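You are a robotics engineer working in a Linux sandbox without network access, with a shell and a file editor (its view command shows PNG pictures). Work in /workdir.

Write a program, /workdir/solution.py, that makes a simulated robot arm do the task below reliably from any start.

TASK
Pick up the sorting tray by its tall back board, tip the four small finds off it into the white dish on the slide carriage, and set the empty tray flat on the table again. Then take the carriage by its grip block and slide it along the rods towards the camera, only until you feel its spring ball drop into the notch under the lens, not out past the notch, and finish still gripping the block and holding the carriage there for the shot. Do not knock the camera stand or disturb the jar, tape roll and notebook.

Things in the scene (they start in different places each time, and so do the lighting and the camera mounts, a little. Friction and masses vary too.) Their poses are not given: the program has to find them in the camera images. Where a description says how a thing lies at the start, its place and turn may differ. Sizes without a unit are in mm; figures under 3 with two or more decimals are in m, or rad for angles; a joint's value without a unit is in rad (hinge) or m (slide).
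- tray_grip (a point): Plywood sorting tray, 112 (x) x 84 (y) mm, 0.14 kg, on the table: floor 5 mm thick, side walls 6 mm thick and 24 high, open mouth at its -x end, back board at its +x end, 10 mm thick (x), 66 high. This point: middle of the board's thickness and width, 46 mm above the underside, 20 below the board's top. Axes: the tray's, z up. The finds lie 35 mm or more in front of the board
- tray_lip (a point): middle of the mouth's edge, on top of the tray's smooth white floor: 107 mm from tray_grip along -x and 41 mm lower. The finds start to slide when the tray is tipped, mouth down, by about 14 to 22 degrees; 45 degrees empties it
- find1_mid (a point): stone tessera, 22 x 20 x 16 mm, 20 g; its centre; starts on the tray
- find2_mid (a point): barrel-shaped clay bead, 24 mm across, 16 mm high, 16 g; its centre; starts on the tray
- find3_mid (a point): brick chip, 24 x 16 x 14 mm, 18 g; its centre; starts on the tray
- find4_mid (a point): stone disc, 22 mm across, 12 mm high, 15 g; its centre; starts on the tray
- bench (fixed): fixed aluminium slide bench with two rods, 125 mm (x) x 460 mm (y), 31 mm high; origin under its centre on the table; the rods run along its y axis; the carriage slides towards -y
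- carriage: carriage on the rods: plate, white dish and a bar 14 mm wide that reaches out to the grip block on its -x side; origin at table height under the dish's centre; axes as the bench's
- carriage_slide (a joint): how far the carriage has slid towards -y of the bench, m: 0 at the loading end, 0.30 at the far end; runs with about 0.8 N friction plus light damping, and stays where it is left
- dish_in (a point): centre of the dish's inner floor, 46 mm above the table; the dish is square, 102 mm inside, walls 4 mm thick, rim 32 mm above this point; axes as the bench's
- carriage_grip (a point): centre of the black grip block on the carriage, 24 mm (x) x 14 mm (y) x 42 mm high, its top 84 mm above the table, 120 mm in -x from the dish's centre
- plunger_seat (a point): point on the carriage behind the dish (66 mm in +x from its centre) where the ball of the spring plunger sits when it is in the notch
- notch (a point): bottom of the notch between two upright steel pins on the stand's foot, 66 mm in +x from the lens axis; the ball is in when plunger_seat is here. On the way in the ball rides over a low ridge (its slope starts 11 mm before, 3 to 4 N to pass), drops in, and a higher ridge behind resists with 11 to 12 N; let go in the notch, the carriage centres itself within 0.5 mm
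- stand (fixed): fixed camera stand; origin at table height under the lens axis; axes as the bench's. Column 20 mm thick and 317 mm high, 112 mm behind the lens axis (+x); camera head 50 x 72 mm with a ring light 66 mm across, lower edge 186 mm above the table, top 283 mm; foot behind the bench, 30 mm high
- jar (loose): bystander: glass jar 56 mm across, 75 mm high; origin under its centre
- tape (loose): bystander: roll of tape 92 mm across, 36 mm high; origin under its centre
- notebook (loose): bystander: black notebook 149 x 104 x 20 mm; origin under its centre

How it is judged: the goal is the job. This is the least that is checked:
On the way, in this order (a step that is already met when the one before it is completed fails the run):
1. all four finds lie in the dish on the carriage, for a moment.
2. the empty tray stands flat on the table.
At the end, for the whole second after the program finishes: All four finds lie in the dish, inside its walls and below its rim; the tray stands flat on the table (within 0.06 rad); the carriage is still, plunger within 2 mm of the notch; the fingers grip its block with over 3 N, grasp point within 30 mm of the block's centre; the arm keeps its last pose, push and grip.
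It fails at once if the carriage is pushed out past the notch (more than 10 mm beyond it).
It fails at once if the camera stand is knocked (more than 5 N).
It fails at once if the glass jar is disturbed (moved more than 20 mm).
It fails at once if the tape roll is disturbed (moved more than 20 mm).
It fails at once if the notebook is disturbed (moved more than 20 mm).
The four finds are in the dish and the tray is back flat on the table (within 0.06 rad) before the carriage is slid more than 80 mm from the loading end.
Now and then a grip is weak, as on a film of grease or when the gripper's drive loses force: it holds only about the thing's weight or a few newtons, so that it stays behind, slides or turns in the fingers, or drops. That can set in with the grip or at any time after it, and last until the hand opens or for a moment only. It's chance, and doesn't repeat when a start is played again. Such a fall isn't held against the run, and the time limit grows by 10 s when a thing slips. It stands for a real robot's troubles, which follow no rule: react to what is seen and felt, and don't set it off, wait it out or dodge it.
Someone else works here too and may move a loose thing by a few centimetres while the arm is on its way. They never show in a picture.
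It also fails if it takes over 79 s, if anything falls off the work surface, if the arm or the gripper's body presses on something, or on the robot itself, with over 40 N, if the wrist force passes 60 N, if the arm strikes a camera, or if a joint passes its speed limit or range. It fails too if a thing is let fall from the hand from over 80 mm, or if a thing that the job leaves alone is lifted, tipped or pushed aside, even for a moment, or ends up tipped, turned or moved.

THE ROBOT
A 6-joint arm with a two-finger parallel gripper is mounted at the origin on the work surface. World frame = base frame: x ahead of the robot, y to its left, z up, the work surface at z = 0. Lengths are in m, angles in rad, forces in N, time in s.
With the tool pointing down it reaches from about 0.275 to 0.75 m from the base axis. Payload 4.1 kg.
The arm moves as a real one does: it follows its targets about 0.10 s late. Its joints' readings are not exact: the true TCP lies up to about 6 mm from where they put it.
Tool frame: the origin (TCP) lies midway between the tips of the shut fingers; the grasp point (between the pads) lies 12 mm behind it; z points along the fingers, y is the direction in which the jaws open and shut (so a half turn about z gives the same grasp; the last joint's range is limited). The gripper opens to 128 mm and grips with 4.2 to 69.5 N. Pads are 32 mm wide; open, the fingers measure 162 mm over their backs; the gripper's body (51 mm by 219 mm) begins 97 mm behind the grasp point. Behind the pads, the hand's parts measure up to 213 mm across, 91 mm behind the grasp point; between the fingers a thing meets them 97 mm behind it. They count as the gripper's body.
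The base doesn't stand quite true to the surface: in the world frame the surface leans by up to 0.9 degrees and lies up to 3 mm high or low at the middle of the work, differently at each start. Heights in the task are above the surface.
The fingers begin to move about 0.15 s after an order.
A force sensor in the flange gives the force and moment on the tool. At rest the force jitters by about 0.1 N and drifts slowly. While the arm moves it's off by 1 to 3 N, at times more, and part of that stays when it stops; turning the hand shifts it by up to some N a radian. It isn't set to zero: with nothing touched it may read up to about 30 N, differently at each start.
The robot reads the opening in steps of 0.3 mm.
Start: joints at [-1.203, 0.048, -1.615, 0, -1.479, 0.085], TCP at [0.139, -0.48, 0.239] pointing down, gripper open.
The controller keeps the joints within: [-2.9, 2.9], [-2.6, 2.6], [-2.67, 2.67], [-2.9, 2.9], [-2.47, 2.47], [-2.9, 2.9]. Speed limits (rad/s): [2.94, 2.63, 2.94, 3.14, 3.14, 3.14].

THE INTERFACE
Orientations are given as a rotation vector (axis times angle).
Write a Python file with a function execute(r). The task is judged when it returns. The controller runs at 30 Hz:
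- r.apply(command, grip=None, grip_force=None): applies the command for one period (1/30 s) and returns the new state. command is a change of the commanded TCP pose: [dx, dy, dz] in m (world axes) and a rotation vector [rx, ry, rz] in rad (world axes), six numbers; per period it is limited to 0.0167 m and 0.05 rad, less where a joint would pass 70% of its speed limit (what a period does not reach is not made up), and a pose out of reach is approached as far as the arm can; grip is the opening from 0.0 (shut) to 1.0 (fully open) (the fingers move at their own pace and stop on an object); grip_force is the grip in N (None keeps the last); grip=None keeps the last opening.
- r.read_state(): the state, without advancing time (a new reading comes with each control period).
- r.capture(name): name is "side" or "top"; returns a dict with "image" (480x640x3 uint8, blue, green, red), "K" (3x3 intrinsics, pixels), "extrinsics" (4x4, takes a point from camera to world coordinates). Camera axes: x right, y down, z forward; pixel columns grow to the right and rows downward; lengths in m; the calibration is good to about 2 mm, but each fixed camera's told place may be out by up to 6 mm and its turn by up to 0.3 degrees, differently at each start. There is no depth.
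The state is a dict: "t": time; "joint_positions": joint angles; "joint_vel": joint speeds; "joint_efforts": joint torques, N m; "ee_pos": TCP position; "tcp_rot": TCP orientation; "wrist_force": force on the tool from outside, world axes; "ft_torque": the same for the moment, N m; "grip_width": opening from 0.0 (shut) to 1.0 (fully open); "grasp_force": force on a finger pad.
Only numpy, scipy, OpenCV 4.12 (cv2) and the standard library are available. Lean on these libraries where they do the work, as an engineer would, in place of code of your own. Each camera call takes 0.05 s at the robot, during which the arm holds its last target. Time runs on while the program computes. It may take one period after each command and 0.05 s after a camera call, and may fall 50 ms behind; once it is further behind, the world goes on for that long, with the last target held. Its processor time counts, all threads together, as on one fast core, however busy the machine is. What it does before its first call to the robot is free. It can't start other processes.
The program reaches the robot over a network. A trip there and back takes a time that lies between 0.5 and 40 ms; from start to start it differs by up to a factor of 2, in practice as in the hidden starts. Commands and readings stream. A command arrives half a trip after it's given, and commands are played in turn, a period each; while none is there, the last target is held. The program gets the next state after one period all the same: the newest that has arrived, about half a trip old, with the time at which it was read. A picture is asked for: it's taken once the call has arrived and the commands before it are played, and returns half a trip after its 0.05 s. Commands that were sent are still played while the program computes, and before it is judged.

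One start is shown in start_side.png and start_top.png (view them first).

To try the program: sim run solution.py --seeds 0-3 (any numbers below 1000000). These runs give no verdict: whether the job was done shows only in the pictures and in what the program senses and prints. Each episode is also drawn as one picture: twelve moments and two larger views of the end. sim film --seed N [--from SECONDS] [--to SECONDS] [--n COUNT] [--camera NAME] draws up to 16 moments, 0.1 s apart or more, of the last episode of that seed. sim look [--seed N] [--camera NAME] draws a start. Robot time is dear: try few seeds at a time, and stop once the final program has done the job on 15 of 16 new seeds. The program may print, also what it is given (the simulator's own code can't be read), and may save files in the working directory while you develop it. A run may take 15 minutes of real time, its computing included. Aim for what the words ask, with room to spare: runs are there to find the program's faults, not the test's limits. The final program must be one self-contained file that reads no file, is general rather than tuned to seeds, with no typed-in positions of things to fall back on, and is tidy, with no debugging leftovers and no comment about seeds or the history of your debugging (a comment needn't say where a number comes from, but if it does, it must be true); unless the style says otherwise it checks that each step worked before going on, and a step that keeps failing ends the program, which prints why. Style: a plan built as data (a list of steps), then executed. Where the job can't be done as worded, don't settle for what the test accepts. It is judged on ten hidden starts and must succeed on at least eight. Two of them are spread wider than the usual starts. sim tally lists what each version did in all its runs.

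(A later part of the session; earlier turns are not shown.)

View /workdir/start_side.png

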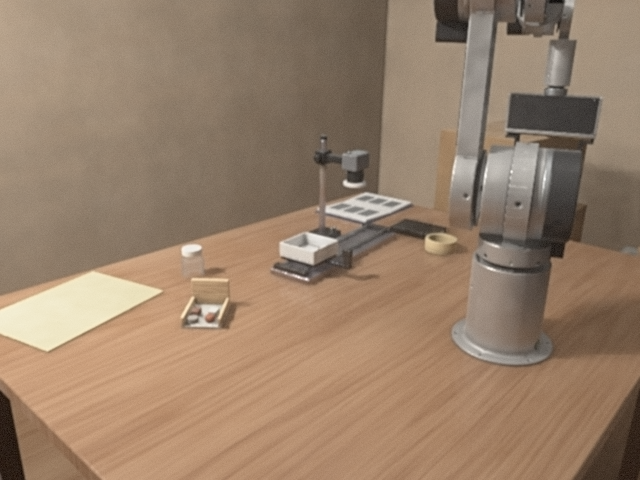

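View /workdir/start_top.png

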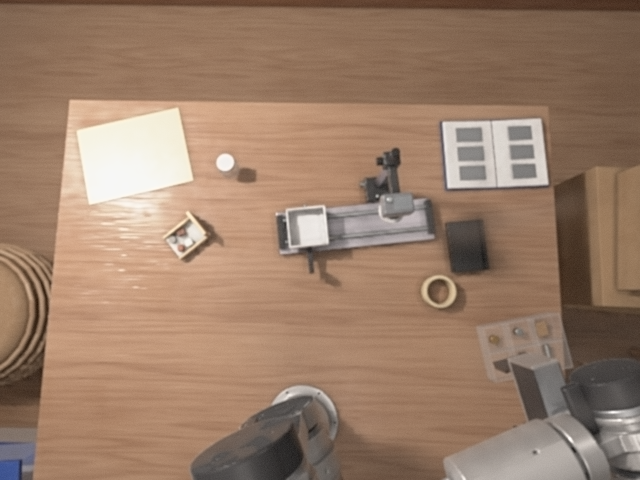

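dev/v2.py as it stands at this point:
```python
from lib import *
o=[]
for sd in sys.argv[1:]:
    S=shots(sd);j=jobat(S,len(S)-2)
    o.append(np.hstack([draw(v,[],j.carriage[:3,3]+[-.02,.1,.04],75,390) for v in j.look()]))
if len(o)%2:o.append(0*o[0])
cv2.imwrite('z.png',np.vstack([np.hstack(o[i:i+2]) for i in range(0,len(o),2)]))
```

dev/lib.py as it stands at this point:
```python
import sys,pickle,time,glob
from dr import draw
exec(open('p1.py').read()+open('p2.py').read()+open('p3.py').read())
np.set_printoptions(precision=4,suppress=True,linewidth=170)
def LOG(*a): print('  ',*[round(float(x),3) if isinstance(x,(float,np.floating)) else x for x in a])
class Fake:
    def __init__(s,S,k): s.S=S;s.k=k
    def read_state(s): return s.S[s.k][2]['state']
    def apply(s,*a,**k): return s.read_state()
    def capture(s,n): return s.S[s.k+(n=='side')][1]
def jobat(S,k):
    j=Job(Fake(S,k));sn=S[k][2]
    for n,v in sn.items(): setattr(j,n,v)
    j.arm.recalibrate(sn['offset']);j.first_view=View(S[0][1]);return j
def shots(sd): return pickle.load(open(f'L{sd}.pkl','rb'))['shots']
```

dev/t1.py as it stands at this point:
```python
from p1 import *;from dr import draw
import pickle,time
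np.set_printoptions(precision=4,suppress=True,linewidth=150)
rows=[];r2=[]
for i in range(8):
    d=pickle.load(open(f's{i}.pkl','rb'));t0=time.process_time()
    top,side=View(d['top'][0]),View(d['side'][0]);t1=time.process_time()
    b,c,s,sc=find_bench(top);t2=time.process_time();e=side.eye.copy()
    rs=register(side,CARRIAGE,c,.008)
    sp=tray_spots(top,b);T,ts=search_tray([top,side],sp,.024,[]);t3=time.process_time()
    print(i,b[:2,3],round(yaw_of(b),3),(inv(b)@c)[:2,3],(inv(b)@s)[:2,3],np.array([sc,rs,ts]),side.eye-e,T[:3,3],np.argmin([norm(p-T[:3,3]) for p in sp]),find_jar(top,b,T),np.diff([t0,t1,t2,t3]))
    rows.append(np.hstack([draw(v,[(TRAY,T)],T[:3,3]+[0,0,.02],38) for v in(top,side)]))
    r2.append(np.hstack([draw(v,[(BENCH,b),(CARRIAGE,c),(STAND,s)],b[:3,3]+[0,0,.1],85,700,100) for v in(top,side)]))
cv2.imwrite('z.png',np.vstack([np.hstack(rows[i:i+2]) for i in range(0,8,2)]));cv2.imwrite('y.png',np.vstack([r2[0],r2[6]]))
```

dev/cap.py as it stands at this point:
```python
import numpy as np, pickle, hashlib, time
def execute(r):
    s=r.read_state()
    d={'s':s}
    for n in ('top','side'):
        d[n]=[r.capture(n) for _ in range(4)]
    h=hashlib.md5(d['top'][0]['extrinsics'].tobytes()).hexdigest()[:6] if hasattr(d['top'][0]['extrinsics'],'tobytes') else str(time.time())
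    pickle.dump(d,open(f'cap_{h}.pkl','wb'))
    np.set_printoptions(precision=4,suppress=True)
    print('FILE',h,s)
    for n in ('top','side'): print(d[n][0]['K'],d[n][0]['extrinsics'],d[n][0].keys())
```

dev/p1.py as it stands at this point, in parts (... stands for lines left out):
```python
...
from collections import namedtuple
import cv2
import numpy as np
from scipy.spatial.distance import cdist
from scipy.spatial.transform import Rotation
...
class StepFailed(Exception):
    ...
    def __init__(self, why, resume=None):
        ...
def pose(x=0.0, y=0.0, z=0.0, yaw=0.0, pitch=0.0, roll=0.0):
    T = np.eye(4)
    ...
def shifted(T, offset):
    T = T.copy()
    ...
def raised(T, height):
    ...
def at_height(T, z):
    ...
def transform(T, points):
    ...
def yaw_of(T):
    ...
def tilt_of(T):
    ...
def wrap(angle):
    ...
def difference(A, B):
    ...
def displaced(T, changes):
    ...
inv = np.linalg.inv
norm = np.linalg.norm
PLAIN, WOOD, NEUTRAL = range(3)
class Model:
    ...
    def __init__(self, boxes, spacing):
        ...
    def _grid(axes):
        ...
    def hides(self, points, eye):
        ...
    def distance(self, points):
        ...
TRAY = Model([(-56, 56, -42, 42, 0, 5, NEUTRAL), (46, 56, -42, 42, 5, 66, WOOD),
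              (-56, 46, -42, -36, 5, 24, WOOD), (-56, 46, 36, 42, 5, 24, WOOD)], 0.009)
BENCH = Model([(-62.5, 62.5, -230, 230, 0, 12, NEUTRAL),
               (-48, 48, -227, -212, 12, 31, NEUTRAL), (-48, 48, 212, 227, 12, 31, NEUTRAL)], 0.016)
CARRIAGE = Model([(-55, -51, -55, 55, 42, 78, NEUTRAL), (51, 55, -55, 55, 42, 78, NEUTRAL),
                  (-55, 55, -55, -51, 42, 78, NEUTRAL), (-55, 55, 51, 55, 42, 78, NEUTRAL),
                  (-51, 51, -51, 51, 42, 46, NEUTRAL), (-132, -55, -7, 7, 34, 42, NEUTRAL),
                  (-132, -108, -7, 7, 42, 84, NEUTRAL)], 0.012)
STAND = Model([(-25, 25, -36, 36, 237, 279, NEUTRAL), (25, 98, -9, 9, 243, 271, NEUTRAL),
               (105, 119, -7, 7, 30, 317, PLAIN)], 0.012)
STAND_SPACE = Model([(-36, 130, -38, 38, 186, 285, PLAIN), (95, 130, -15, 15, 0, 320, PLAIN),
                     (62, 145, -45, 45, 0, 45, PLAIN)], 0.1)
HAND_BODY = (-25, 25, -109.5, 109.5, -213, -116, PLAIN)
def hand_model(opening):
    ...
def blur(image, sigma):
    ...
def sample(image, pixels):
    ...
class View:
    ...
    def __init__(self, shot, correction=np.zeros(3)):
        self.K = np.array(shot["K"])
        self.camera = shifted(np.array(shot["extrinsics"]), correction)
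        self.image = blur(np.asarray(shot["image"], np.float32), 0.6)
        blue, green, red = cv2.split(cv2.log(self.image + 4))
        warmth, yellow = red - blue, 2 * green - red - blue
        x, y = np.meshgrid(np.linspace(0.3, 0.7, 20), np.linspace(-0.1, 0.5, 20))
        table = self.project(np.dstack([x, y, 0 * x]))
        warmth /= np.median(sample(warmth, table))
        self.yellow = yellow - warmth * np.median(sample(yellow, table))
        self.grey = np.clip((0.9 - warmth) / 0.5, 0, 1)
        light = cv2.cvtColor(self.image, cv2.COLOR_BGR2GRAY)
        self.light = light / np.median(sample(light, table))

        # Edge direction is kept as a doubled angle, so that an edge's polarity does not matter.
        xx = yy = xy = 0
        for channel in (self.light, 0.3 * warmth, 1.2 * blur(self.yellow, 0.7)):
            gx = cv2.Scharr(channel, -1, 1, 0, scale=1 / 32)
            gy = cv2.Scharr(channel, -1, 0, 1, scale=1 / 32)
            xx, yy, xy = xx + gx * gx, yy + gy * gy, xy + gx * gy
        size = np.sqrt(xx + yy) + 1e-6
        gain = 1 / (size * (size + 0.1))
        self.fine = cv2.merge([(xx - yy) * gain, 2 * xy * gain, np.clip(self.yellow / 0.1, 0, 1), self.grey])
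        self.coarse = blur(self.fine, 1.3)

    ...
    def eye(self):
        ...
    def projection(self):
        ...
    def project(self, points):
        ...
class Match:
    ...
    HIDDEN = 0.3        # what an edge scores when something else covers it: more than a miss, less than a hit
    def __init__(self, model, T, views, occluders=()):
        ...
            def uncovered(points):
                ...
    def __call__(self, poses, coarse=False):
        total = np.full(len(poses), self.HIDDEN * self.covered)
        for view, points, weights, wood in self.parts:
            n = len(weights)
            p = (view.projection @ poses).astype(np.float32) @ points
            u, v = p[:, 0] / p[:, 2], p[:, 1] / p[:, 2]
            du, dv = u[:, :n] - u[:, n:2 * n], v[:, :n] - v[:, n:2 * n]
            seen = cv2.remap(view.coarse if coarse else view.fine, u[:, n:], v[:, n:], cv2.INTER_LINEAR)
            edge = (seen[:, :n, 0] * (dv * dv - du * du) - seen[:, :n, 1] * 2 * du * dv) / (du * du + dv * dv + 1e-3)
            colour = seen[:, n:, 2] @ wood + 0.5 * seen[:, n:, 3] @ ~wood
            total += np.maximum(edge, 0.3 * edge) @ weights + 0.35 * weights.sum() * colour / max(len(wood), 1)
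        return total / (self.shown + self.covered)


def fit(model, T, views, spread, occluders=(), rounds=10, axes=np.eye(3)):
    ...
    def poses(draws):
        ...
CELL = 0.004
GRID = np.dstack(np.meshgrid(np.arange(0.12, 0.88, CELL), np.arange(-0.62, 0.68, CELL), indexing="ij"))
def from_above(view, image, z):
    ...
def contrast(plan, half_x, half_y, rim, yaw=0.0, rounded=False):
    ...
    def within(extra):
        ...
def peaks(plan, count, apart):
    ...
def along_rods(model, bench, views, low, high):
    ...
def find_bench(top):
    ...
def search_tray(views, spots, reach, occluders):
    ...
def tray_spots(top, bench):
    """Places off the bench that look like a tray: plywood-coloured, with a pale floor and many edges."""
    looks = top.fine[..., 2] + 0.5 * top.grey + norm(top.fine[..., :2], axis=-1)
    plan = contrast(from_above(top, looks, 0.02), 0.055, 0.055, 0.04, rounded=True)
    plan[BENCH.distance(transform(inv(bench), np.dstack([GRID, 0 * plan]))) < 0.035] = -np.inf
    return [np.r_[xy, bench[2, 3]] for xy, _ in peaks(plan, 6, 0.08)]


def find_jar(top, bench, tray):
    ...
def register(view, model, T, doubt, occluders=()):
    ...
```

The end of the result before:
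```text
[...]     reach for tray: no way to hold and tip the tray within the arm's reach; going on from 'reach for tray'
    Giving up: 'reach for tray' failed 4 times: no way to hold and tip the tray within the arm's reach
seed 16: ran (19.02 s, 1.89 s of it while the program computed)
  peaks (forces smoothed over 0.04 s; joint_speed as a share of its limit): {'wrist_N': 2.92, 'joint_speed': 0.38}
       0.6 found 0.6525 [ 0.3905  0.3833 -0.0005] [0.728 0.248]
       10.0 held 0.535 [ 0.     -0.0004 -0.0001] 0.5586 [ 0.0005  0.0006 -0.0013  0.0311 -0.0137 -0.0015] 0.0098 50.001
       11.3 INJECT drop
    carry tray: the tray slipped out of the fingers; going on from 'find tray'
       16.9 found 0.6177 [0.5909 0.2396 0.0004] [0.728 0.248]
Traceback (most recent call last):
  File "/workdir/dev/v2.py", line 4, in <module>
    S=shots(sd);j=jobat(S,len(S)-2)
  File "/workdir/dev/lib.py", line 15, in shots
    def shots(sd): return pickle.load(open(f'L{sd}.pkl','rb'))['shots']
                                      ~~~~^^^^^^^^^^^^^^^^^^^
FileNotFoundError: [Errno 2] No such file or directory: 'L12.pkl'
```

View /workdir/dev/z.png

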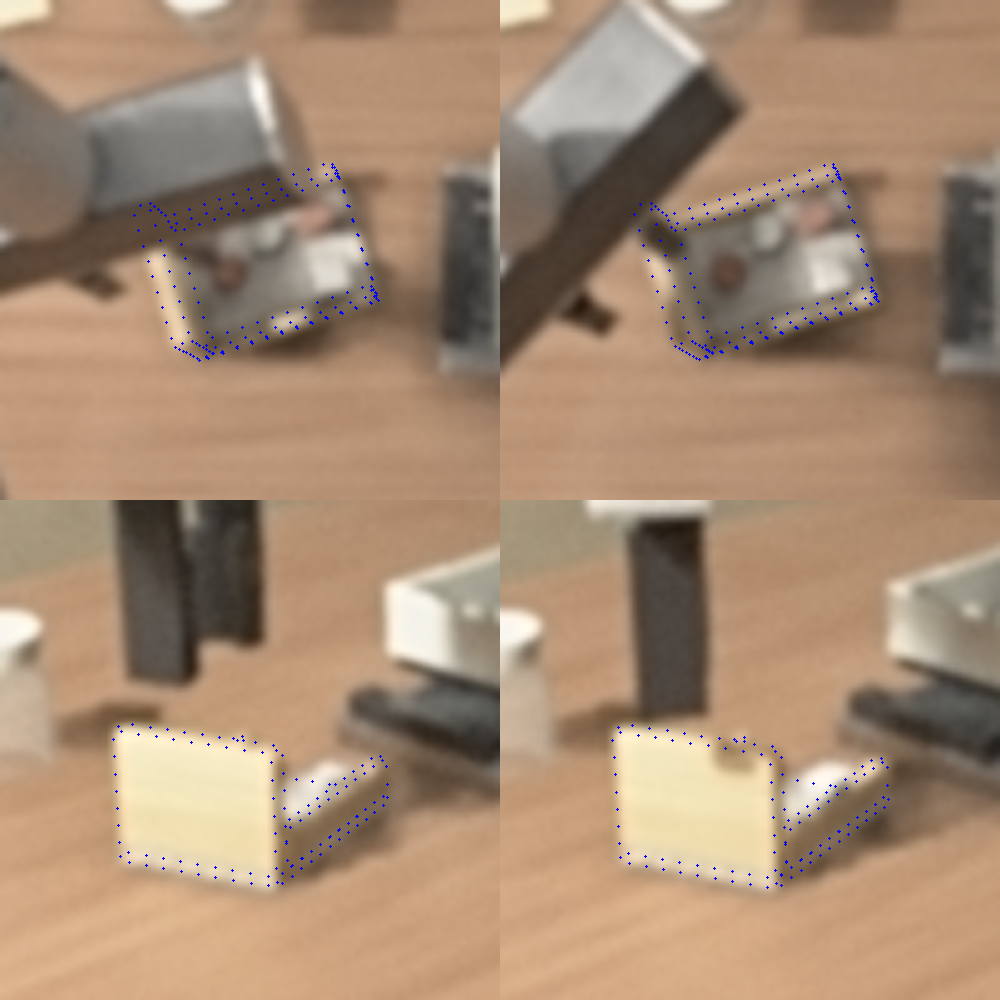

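```bash
cd /workdir/dev; awk '/^seed 12:/,/drawn/' all.txt | cut -c1-170 | tail -32; awk '/^seed 12:/' all.txt; awk '/^seed 14:/,/drawn/' all.txt | head -24;python3 v2.py 11 13 15 16
python3 - <<'E'
from lib import *
d=pickle.load(open('L14.pkl','rb'))
print([(round(s['t'],2),round(s['grip_width']*128,1),round(s['grasp_force'],1)) for s in d['states'] if 7.8<s['t']<9.8])
cv2.imwrite('y.png',np.vstack([np.hstack([s[1]['image'] for s in shots(sd)[:2]]) for sd in (13,15)]))
E
ls -t ../pics | head
```

View /workdir/dev/z.png

View /workdir/dev/y.png

```text
seed 12: stopped at 25.04 s: the force at the wrist passed 60 N (25.04 s, 1.53 s of it while the program computed)
  peaks (forces smoothed over 0.04 s; joint_speed as a share of its limit): {'wrist_N': 62.95, 'joint_speed': 0.51}
  printed:
       0.0 > survey
       0.2 bench 0.4195 [0.5982 0.0957] -0.0796
       0.2 > find tray
       0.6 found 0.5794 [ 0.5722  0.2891 -0.0042] [0.752 0.272]
       0.6 > reach for tray
       0.6 heading 0.2618
       5.2 hand 0.4352 [0.0004 0.0014 0.0052]
       5.2 tray 0.4805 [ 0.5725  0.289  -0.0045] 0.9381
       5.2 > grip tray
       6.3 tray 0.4695 [ 0.5722  0.2886 -0.0039] 0.9438
       9.0 > lift tray
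       10.2 hand 0.3881 [-0.0006  0.0012  0.0037]
       10.2 held 0.5156 [0.0009 0.0003 0.0012] 0.5172 [ 0.0005  0.0004  0.0013  0.0001  0.0181 -0.    ] 0.0098 50.0
       10.2 > carry tray
       12.1 hand 0.4082 [-0.0003  0.0022  0.0036]
       12.1 held 0.4254 [0.0003 0.0011 0.0001] 0.4356 [-0.0006  0.0033  0.0027  0.08    0.0179 -0.0004] 0.0098 50.0008
       12.1 > tip tray
       12.3 INJECT drop
       16.9 > set tray down
       19.1 hand 0.4132 [0.0005 0.0017 0.0051]
       19.1 held 0.4507 [-0.0001 -0.0019 -0.0007] 0.5141 [-0.0002 -0.0025 -0.0243 -0.0022  0.0089 -0.    ] 0.0101 47.5607
       20.3 touch [ 0.0008 -0.0008  0.0089 -0.002  -0.0032  0.0012]
       21.8 tray 0.5498 [ 0.5715  0.2871 -0.0043] 0.9522
       21.8 > grip block
       23.6 hand 0.4129 [-0.0006  0.0023  0.0036]
    grip block: the fingers met something on the way down; going on from 'grip block'
       25.0 > grip block
seed 12 drawn, picture: /workdir/pics/film_22_12.png
seed 12: stopped at 25.04 s: the force at the wrist passed 60 N (25.04 s, 1.53 s of it while the program computed)
seed 14: ran (48.48 s, 2.01 s of it while the program computed)
  peaks (forces smoothed over 0.04 s; joint_speed as a share of its limit): {'wrist_N': 6.27, 'joint_speed': 0.49}
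  printed:
       0.0 > survey
       0.2 bench 0.3884 [0.5458 0.0283] 0.0919
       0.2 > find tray
       0.6 found 0.5498 [ 0.5319  0.3856 -0.0005] [0.732 0.256]
       0.6 > reach for tray
       0.6 heading 0.2618
       5.2 hand 0.4796 [-0.0031  0.0028  0.0044]
       5.2 tray 0.5242 [ 0.5316  0.3855 -0.0009] -2.9988
       5.2 > grip tray
       6.3 tray 0.4927 [ 0.5322  0.3851 -0.0012] -2.9908
    grip tray: no firm grip on the back board; going on from 'reach for tray'
       9.5 > reach for tray
       9.5 heading 0.2618
       11.4 hand 0.4728 [-0.0029  0.0026  0.0055]
       11.4 tray 0.5241 [ 0.5326  0.3854 -0.0015] -2.9973
       11.4 > grip tray
       12.4 tray 0.4869 [ 0.5325  0.3857 -0.0008] -2.988
       15.0 > lift tray
       16.2 hand 0.4561 [-0.0039  0.0025  0.0036]
       16.2 held 0.4721 [ 0.0004  0.0007 -0.0022] 0.4717 [ 0.0007  0.0003 -0.0016 -0.0174 -0.01   -0.    ] 0.0098 49.9919
       16.2 > carry tray
[(7.82, 37.9, 0.0), (7.85, 37.9, 0.0), (7.88, 37.9, 0.0), (7.92, 37.9, 0.0), (7.95, 37.9, 0.0), (7.98, 37.9, 0.0), (8.02, 37.9, 0.0), (8.05, 37.9, 0.0), (8.08, 37.9, 0.0), (8.12, 37.9, 0.0), (8.15, 37.9, 0.0), (8.18, 37.9, 0.0), (8.22, 37.9, 0.0), (8.25, 37.9, 0.0), (8.28, 37.9, 0.0), (8.32, 37.9, 0.0), (8.35, 37.9, 0.0), (8.38, 37.9, 0.0), (8.42, 37.9, 0.0), (8.45, 37.9, 0.0), (8.48, 37.9, 0.0), (8.52, 37.9, 0.0), (8.55, 35.5, 0.0), (8.58, 30.8, 0.0), (8.62, 24.9, 0.0), (8.65, 18.3, 0.0), (8.68, 11.8, 0.0), (8.72, 9.8, 50.0), (8.75, 9.8, 50.0), (8.78, 9.8, 50.0), (8.82, 9.8, 50.0), (8.85, 9.8, 50.0), (8.88, 9.8, 50.0), (8.92, 9.8, 19.9), (8.95, 9.8, 15.5), (8.98, 9.8, 14.6), (9.02, 9.8, 14.4), (9.05, 9.8, 14.3), (9.08, 9.8, 14.3), (9.12, 9.8, 14.3), (9.15, 9.8, 14.3), (9.18, 12.4, 0.0), (9.22, 17.2, 0.0), (9.25, 23.1, 0.0), (9.28, 29.3, 0.0), (9.32, 33.7, 0.0), (9.35, 35.8, 0.0), (9.38, 37.0, 0.0), (9.42, 37.6, 0.0), (9.45, 37.9, 0.0), (9.48, 37.9, 0.0), (9.52, 37.9, 0.0), (9.55, 37.9, 0.0), (9.58, 37.9, 0.0), (9.62, 37.9, 0.0), (9.65, 37.9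, 0.0), (9.68, 37.9, 0.0), (9.72, 37.9, 0.0), (9.75, 37.9, 0.0), (9.78, 37.9, 0.0)]
film_26_16.png
film_25_15.png
film_24_14.png
film_23_13.png
film_22_12.png
film_21_11.png
film_20_10.png
film_20_9.png
film_20_8.png
film_20_7.png
```

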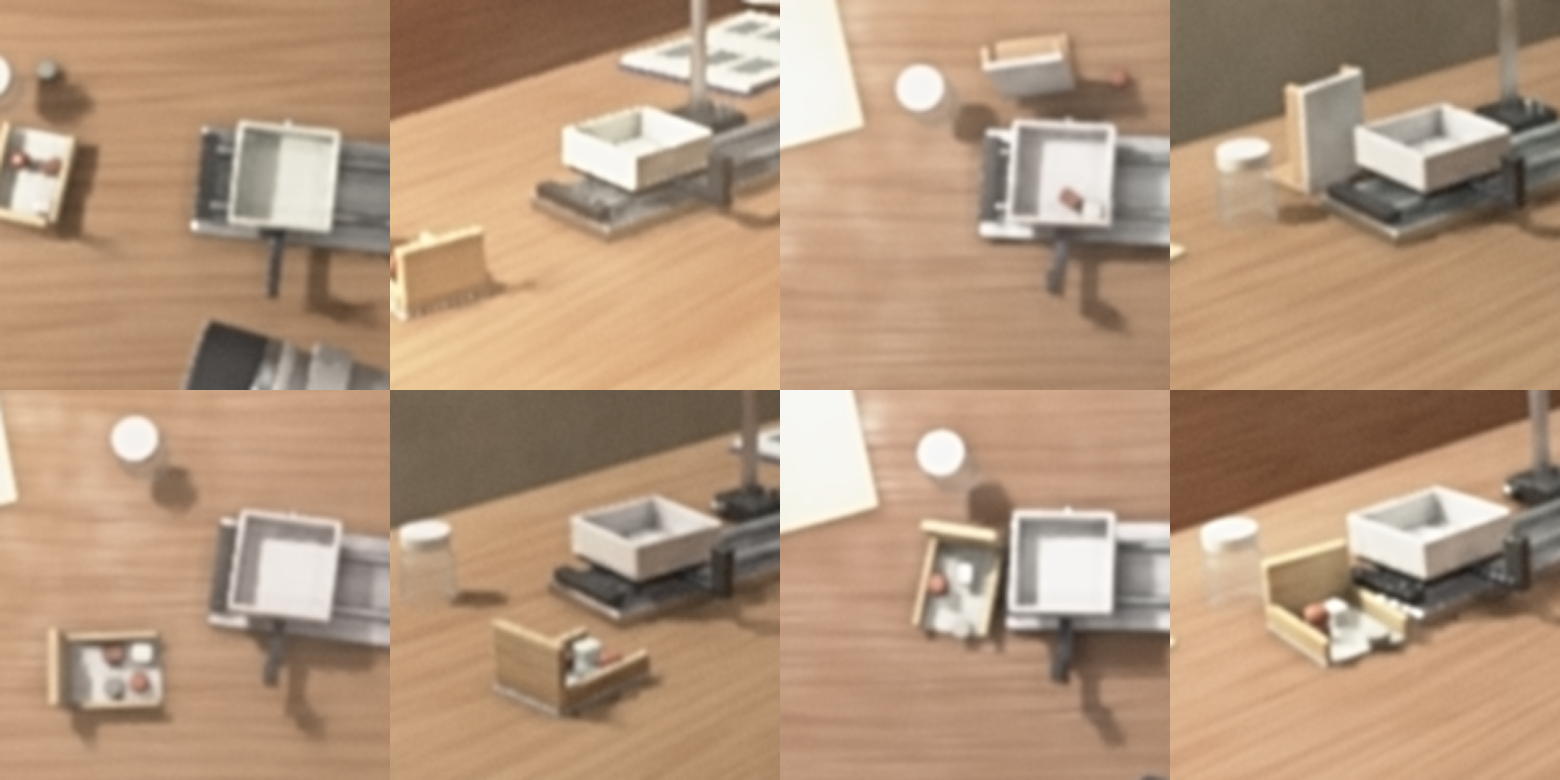

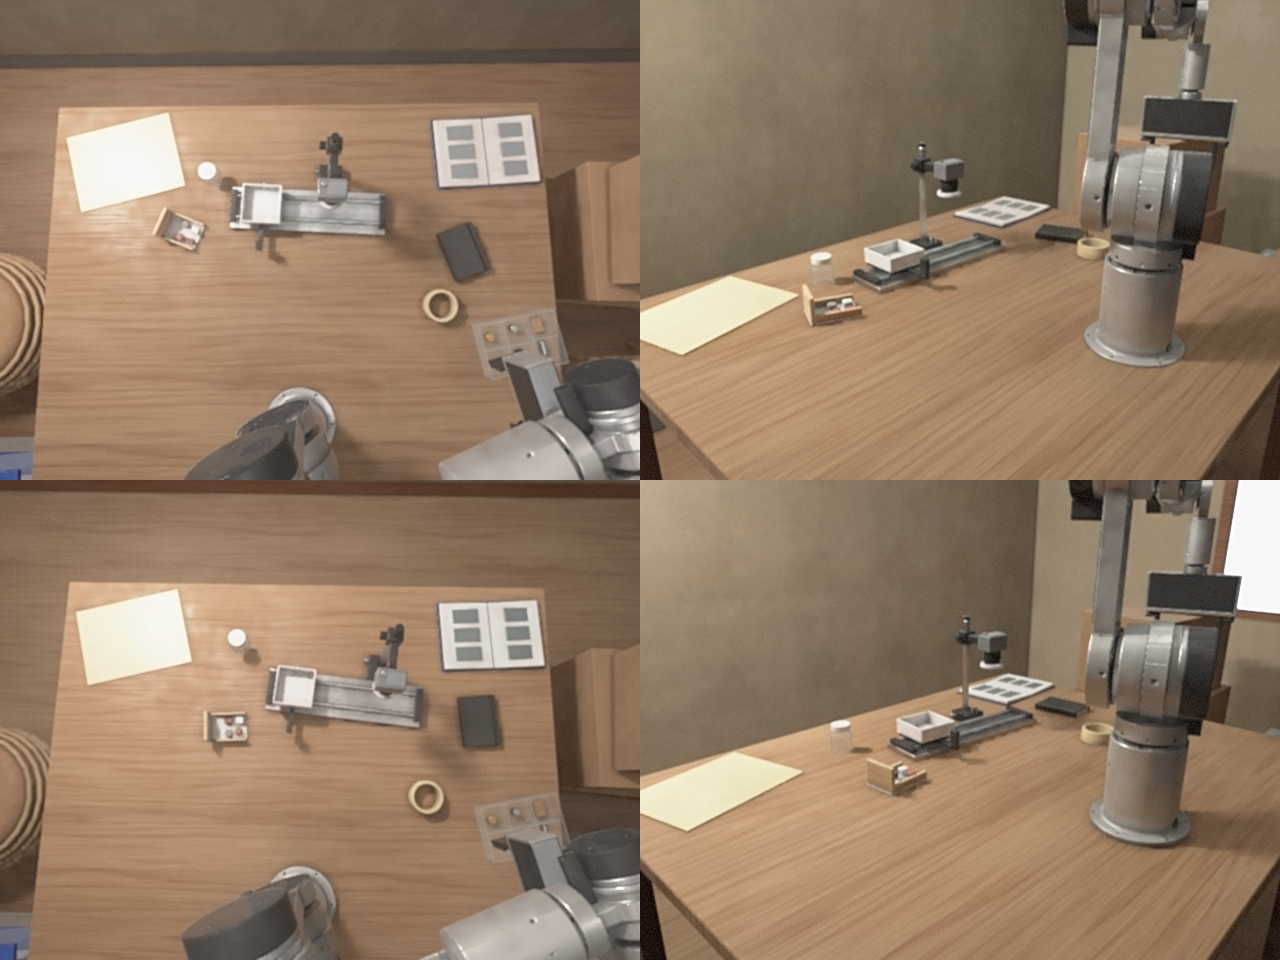

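```bash
cd /workdir; cat > dev/cap.py <<'E'
import pickle, hashlib
def execute(r):
    d={'s':r.read_state()}
    for n in ('top','side'): d[n]=[r.capture(n)]
    h=hashlib.md5(d['top'][0]['extrinsics'].tobytes()).hexdigest()[:6]
    pickle.dump(d,open(f'cap_{h}.pkl','wb')); print('FILE',h)
E
sim run dev/cap.py --seeds 100-129 | awk '/^seed [0-9]+:/{s=$2;sub(":","",s)} /FILE/{print "mv cap_"$2".pkl dev/s"s".pkl"}' | sh
cd dev; python3 - <<'E'
import pickle
for sd in (8,9,10,11,13,14,15,16):
    S=pickle.load(open(f'L{sd}.pkl','rb'))['shots'];pickle.dump({'s':S[0][2]['state'],'top':[S[0][1]],'side':[S[1][1]]},open(f's{sd}.pkl','wb'))
s=open('p1.py').read()
s=s.replace('''        self.fine = cv2.merge([(xx - yy) * gain, 2 * xy * gain, np.clip(self.yellow / 0.1, 0, 1), self.grey])''','''        wood = 0.5 * np.clip(self.yellow / 0.1, 0, 1) + 0.5 * np.clip((warmth - 0.2) / 0.3, 0, 1)
        self.fine = cv2.merge([(xx - yy) * gain, 2 * xy * gain, wood, self.grey])''')
s=s.replace("seen[:, n:, 2] @ wood + 0.5 * seen[:, n:, 3] @ ~wood","seen[:, n:, 2] @ wood + 0.7 * seen[:, n:, 3] @ ~wood")
s=s.replace('''Places off the bench that look like a tray: plywood-coloured, with a pale floor and many edges."""
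    looks = top.fine[..., 2] + 0.5 * top.grey + norm(top.fine[..., :2], axis=-1)''','''Places within reach and off the bench that look like a tray: a pale floor and many edges."""
    looks = 0.5 * top.grey + norm(top.fine[..., :2], axis=-1)''')
s=s.replace('''    return [np.r_[xy, bench''','''    plan[norm(GRID, axis=-1) > 0.8] = -np.inf
    return [np.r_[xy, bench''')
open('p1.py','w').write(s)
E
cat > t1.py <<'E'
from lib import *
def LOG(*a):pass
import lib;lib.LOG=LOG
o=[]
for f in sorted(glob.glob('s[0-9]*.pkl'),key=lambda f:int(f[1:-4])):
    d=pickle.load(open(f,'rb'));j=Job(Fake([('top',d['top'][0],{'state':d['s']}),('side',d['side'][0])],0));j.survey();V=j.look()
    sp=tray_spots(V[0],j.bench);R=[search_tray(V,[p],.024,j.occluders()) for p in sp];sc=np.array([r[1] for r in R]);k=sc.argmax();T=R[k][0]
    j.find_tray()
    try: h=round(j.choose_grip()[1],2)
    except StepFailed: h='FAIL'
    print(f[1:-4],k,np.sort(sc)[::-1][:2],round(norm(sp[k][:2]-T[:2,3]),3),round(norm(difference(T,j.tray)),3),T[:3,3],j.jar,j.carriage[:2,3],round(yaw_of(j.bench),2),(inv(j.bench)@j.carriage)[:2,3],(inv(j.bench)@j.stand)[:2,3],h)
    o.append(np.hstack([draw(v,[(TRAY,j.tray)],T[:3,3]+[0,0,.02],36,190) for v in V]))
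while len(o)%5:o.append(0*o[0])
cv2.imwrite('z.png',np.vstack([np.hstack(o[i:i+5]) for i in range(0,len(o),5)]))
E
OMP_NUM_THREADS=1 python3 t1.py
```

View /workdir/dev/z.png

```text
0 0 [0.6934 0.5019] 0.01 0.0 [0.4314 0.4251 0.0043] [0.7   0.212] [0.5565 0.1119] -0.12 [0.0024 0.144 ] [-0.0002 -0.0669] 0.26
1 0 [0.6142 0.4734] 0.003 0.0 [0.4431 0.4069 0.0018] [0.704 0.3  ] [0.6057 0.1711] 0.11 [0.0046 0.1462] [ 0.0061 -0.0845] 0.26
2 0 [0.6401 0.4806] 0.005 0.0 [ 0.4665  0.3234 -0.0011] [0.756 0.256] [0.5911 0.1265] -0.1 [0.0003 0.153 ] [ 0.0011 -0.0739] 0.26
3 0 [0.6442 0.4304] 0.011 0.0 [0.5425 0.2011 0.0009] [0.704 0.236] [0.5467 0.0016] 0.02 [0.0014 0.1358] [-0.0017 -0.0822] 0.26
4 0 [0.6759 0.4241] 0.004 0.0 [0.4088 0.2865 0.0023] [0.716 0.312] [0.5843 0.15  ] -0.11 [0.0015 0.1344] [ 0.0008 -0.0824] 0.26
5 0 [0.658  0.4589] 0.007 0.0 [ 0.533   0.3266 -0.0014] [0.704 0.22 ] [0.5489 0.1466] -0.06 [0.0028 0.159 ] [ 0.0043 -0.0881] 0.26
6 0 [0.641  0.4608] 0.003 0.0 [0.5452 0.1604 0.0018] [0.736 0.24 ] [ 0.5876 -0.067 ] -0.03 [0.0033 0.1382] [ 0.0006 -0.0747] 0.26
7 0 [0.6339 0.4513] 0.009 0.001 [0.5405 0.1925 0.0038] [0.688 0.204] [ 0.6324 -0.0331] -0.07 [0.0041 0.133 ] [-0.0013 -0.0676] 0.26
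8 0 [0.6045 0.4438] 0.004 0.0 [ 0.4835  0.34   -0.0029] [0.7   0.236] [0.5599 0.0461] 0.07 [0.0011 0.1556] [ 0.0036 -0.0835] 0.26
9 0 [0.6315 0.4338] 0.007 0.0 [0.5509 0.2682 0.0011] [0.744 0.232] [0.626 0.062] 0.06 [0.0025 0.1569] [ 0.004 -0.063] 0.26
10 0 [0.7005 0.4772] 0.001 0.001 [0.5129 0.3638 0.0023] [0.704 0.252] [0.5673 0.1069] -0.09 [0.0021 0.1455] [ 0.0002 -0.0996] 0.26
11 0 [0.606  0.3989] 0.004 0.0 [0.536  0.2581 0.0011] [0.656 0.26 ] [ 0.5422 -0.07  ] -0.11 [0.0039 0.1311] [ 0.0015 -0.06  ] 0.26
13 0 [0.5813 0.4469] 0.016 0.0 [ 0.5631  0.3543 -0.0013] [0.728 0.268] [0.6289 0.1102] -0.06 [0.0013 0.1311] [ 0.0028 -0.066 ] 0.26
14 0 [0.609 0.466] 0.007 0.0 [ 0.5315  0.3855 -0.0003] [0.732 0.256] [0.5458 0.0283] 0.09 [0.0022 0.147 ] [ 0.0023 -0.0741] 0.26
15 0 [0.5399 0.4116] 0.009 0.0 [ 0.4922  0.2284 -0.002 ] [0.744 0.2  ] [0.6042 0.0268] -0.11 [0.0029 0.1445] [ 0.0015 -0.0974] 0.26
16 0 [0.6939 0.4821] 0.004 0.0 [ 0.3906  0.3829 -0.0005] [0.728 0.248] [0.6012 0.1123] -0.04 [0.0033 0.1606] [ 0.0037 -0.097 ] 0.26
100 0 [0.6734 0.4295] 0.005 0.0 [0.4274 0.2533 0.0018] [0.656 0.22 ] [0.6402 0.0593] -0.11 [0.0034 0.1402] [ 0.0027 -0.0736] 0.26
101 0 [0.6532 0.4834] 0.017 0.0 [ 0.3823  0.3568 -0.0063] [0.708 0.296] [0.6122 0.011 ] 0.02 [0.001  0.1288] [-0.003  -0.0602] 0.26
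102 0 [0.58   0.4472] 0.005 0.003 [0.4327 0.292  0.0012] [0.72  0.308] [0.5536 0.0754] -0.05 [0.003  0.1285] [ 0.0018 -0.0876] 0.26
103 0 [0.6666 0.4601] 0.006 0.0 [ 0.4426  0.2355 -0.0003] [0.716 0.272] [0.564  0.0249] 0.09 [0.0032 0.1429] [-0.0019 -0.0903] 0.26
104 0 [0.5835 0.4401] 0.016 0.0 [0.4731 0.2395 0.    ] [0.732 0.272] [ 0.6072 -0.0312] -0.09 [0.0043 0.1362] [ 0.0033 -0.072 ] 0.26
105 0 [0.6094 0.4625] 0.005 0.0 [ 0.4279  0.2406 -0.    ] [0.72 0.26] [0.6446 0.1125] -0.0 [-0.0001  0.1413] [ 0.0023 -0.0914] 0.26
106 0 [0.5604 0.4661] 0.004 0.0 [ 0.4961  0.3967 -0.0019] [0.7   0.272] [ 0.5817 -0.0065] -0.01 [0.0025 0.1485] [-0.0007 -0.0965] 0.26
107 0 [0.688  0.4898] 0.008 0.0 [ 0.4514  0.3177 -0.0001] [0.74 0.26] [0.5224 0.1417] 0.06 [0.0031 0.154 ] [ 0.0034 -0.0954] 0.26
108 0 [0.6323 0.4774] 0.006 0.0 [0.5167 0.2212 0.0049] [0.692 0.216] [ 0.5948 -0.042 ] -0.04 [0.0038 0.1464] [ 0.0003 -0.0971] 0.26
109 0 [0.5657 0.4258] 0.013 0.003 [ 0.5146  0.439  -0.0033] [0.664 0.216] [0.5291 0.1263] -0.04 [0.0022 0.1446] [ 0.0012 -0.0895] 0.26
110 0 [0.6533 0.4522] 0.019 0.0 [ 0.4717  0.417  -0.0005] [0.688 0.196] [0.568  0.1081] 0.0 [0.001 0.156] [-0.0002 -0.0654] 0.26
111 0 [0.7197 0.4984] 0.005 0.001 [ 0.471   0.2232 -0.0004] [0.676 0.272] [ 0.5665 -0.086 ] 0.04 [0.0029 0.1537] [ 0.0025 -0.0952] 0.26
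112 0 [0.6602 0.5006] 0.02 0.0 [ 0.4477  0.3246 -0.0026] [0.728 0.244] [0.6444 0.0601] -0.11 [0.0024 0.1486] [-0.0019 -0.081 ] 0.26
113 0 [0.6085 0.4652] 0.006 0.0 [0.5271 0.3324 0.0002] [0.7   0.268] [0.5471 0.0996] 0.02 [0.0019 0.1599] [ 0.0029 -0.0609] 0.26
114 0 [0.5995 0.4157] 0.003 0.0 [ 0.4465  0.2546 -0.0021] [0.712 0.276] [ 0.5411 -0.0742] 0.05 [0.0021 0.1334] [ 0.0024 -0.0718] 0.26
115 0 [0.5992 0.4571] 0.011 0.0 [0.4508 0.2203 0.0014] [0.672 0.252] [0.5596 0.0666] 0.07 [0.0002 0.151 ] [ 0.0034 -0.0938] 0.26
116 0 [0.6364 0.4552] 0.018 0.0 [ 0.4227  0.358  -0.0024] [0.724 0.248] [0.588  0.0296] 0.1 [0.0038 0.1488] [ 0.0014 -0.0774] 0.26
117 0 [0.5504 0.4549] 0.008 0.0 [0.5322 0.2964 0.0036] [0.716 0.244] [ 0.5934 -0.0586] -0.04 [0.0038 0.1514] [ 0.0013 -0.0903] 0.26
118 0 [0.6726 0.4591] 0.007 0.0 [0.6291 0.2228 0.0037] [0.716 0.308] [0.6101 0.0205] -0.07 [-0.0002  0.1458] [ 0.0009 -0.0987] 0.26
119 0 [0.5676 0.4544] 0.003 0.0 [0.4421 0.346  0.004 ] [0.664 0.288] [0.5383 0.1642] -0.08 [0.005  0.1424] [ 0.001 -0.103] 0.26
120 0 [0.6519 0.4662] 0.011 0.0 [ 0.6096  0.1684 -0.003 ] [0.752 0.272] [ 0.5634 -0.0514] 0.04 [0.0043 0.1293] [ 0.0035 -0.075 ] 0.26
121 0 [0.6291 0.4735] 0.008 0.0 [0.3519 0.3948 0.0018] [0.664 0.272] [0.5804 0.1002] 0.02 [0.0024 0.1522] [-0.0034 -0.07  ] 0.26
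122 0 [0.5624 0.4414] 0.012 0.0 [0.5935 0.1681 0.0017] [0.724 0.22 ] [ 0.5561 -0.1032] -0.07 [0.004  0.1325] [ 0.0012 -0.0785] 0.26
123 0 [0.5681 0.464 ] 0.007 0.0 [0.5173 0.2274 0.002 ] [0.716 0.256] [ 0.5902 -0.1219] -0.07 [0.0035 0.1337] [ 0.0038 -0.0698] 0.26
124 0 [0.6716 0.4778] 0.009 0.0 [0.4031 0.2941 0.0029] [0.74  0.304] [0.6219 0.1614] 0.06 [0.0024 0.1471] [ 0.005  -0.0644] 0.26
125 0 [0.648  0.4671] 0.006 0.0 [0.351  0.3638 0.0005] [0.748 0.224] [0.6092 0.1413] -0.08 [0.0007 0.1491] [ 0.001  -0.0721] 0.26
126 0 [0.6397 0.4445] 0.012 0.001 [ 0.5147  0.3699 -0.0038] [0.68  0.268] [0.5483 0.0137] 0.12 [0.003  0.1456] [-0.0013 -0.089 ] 0.26
127 0 [0.5628 0.4204] 0.012 0.0 [ 0.4738  0.2961 -0.0029] [0.692 0.268] [0.5732 0.0594] 0.1 [0.0022 0.1504] [-0.0002 -0.0784] 0.26
128 0 [0.635  0.4763] 0.002 0.0 [0.5345 0.3868 0.0034] [0.732 0.216] [ 0.5497 -0.0237] -0.02 [0.0043 0.1436] [ 0.0016 -0.0761] 0.26
129 0 [0.6054 0.4643] 0.018 0.0 [ 0.3991  0.2743 -0.0014] [0.696 0.248] [0.6134 0.076 ] 0.1 [0.0034 0.1314] [-0.0007 -0.0696] 0.26
```

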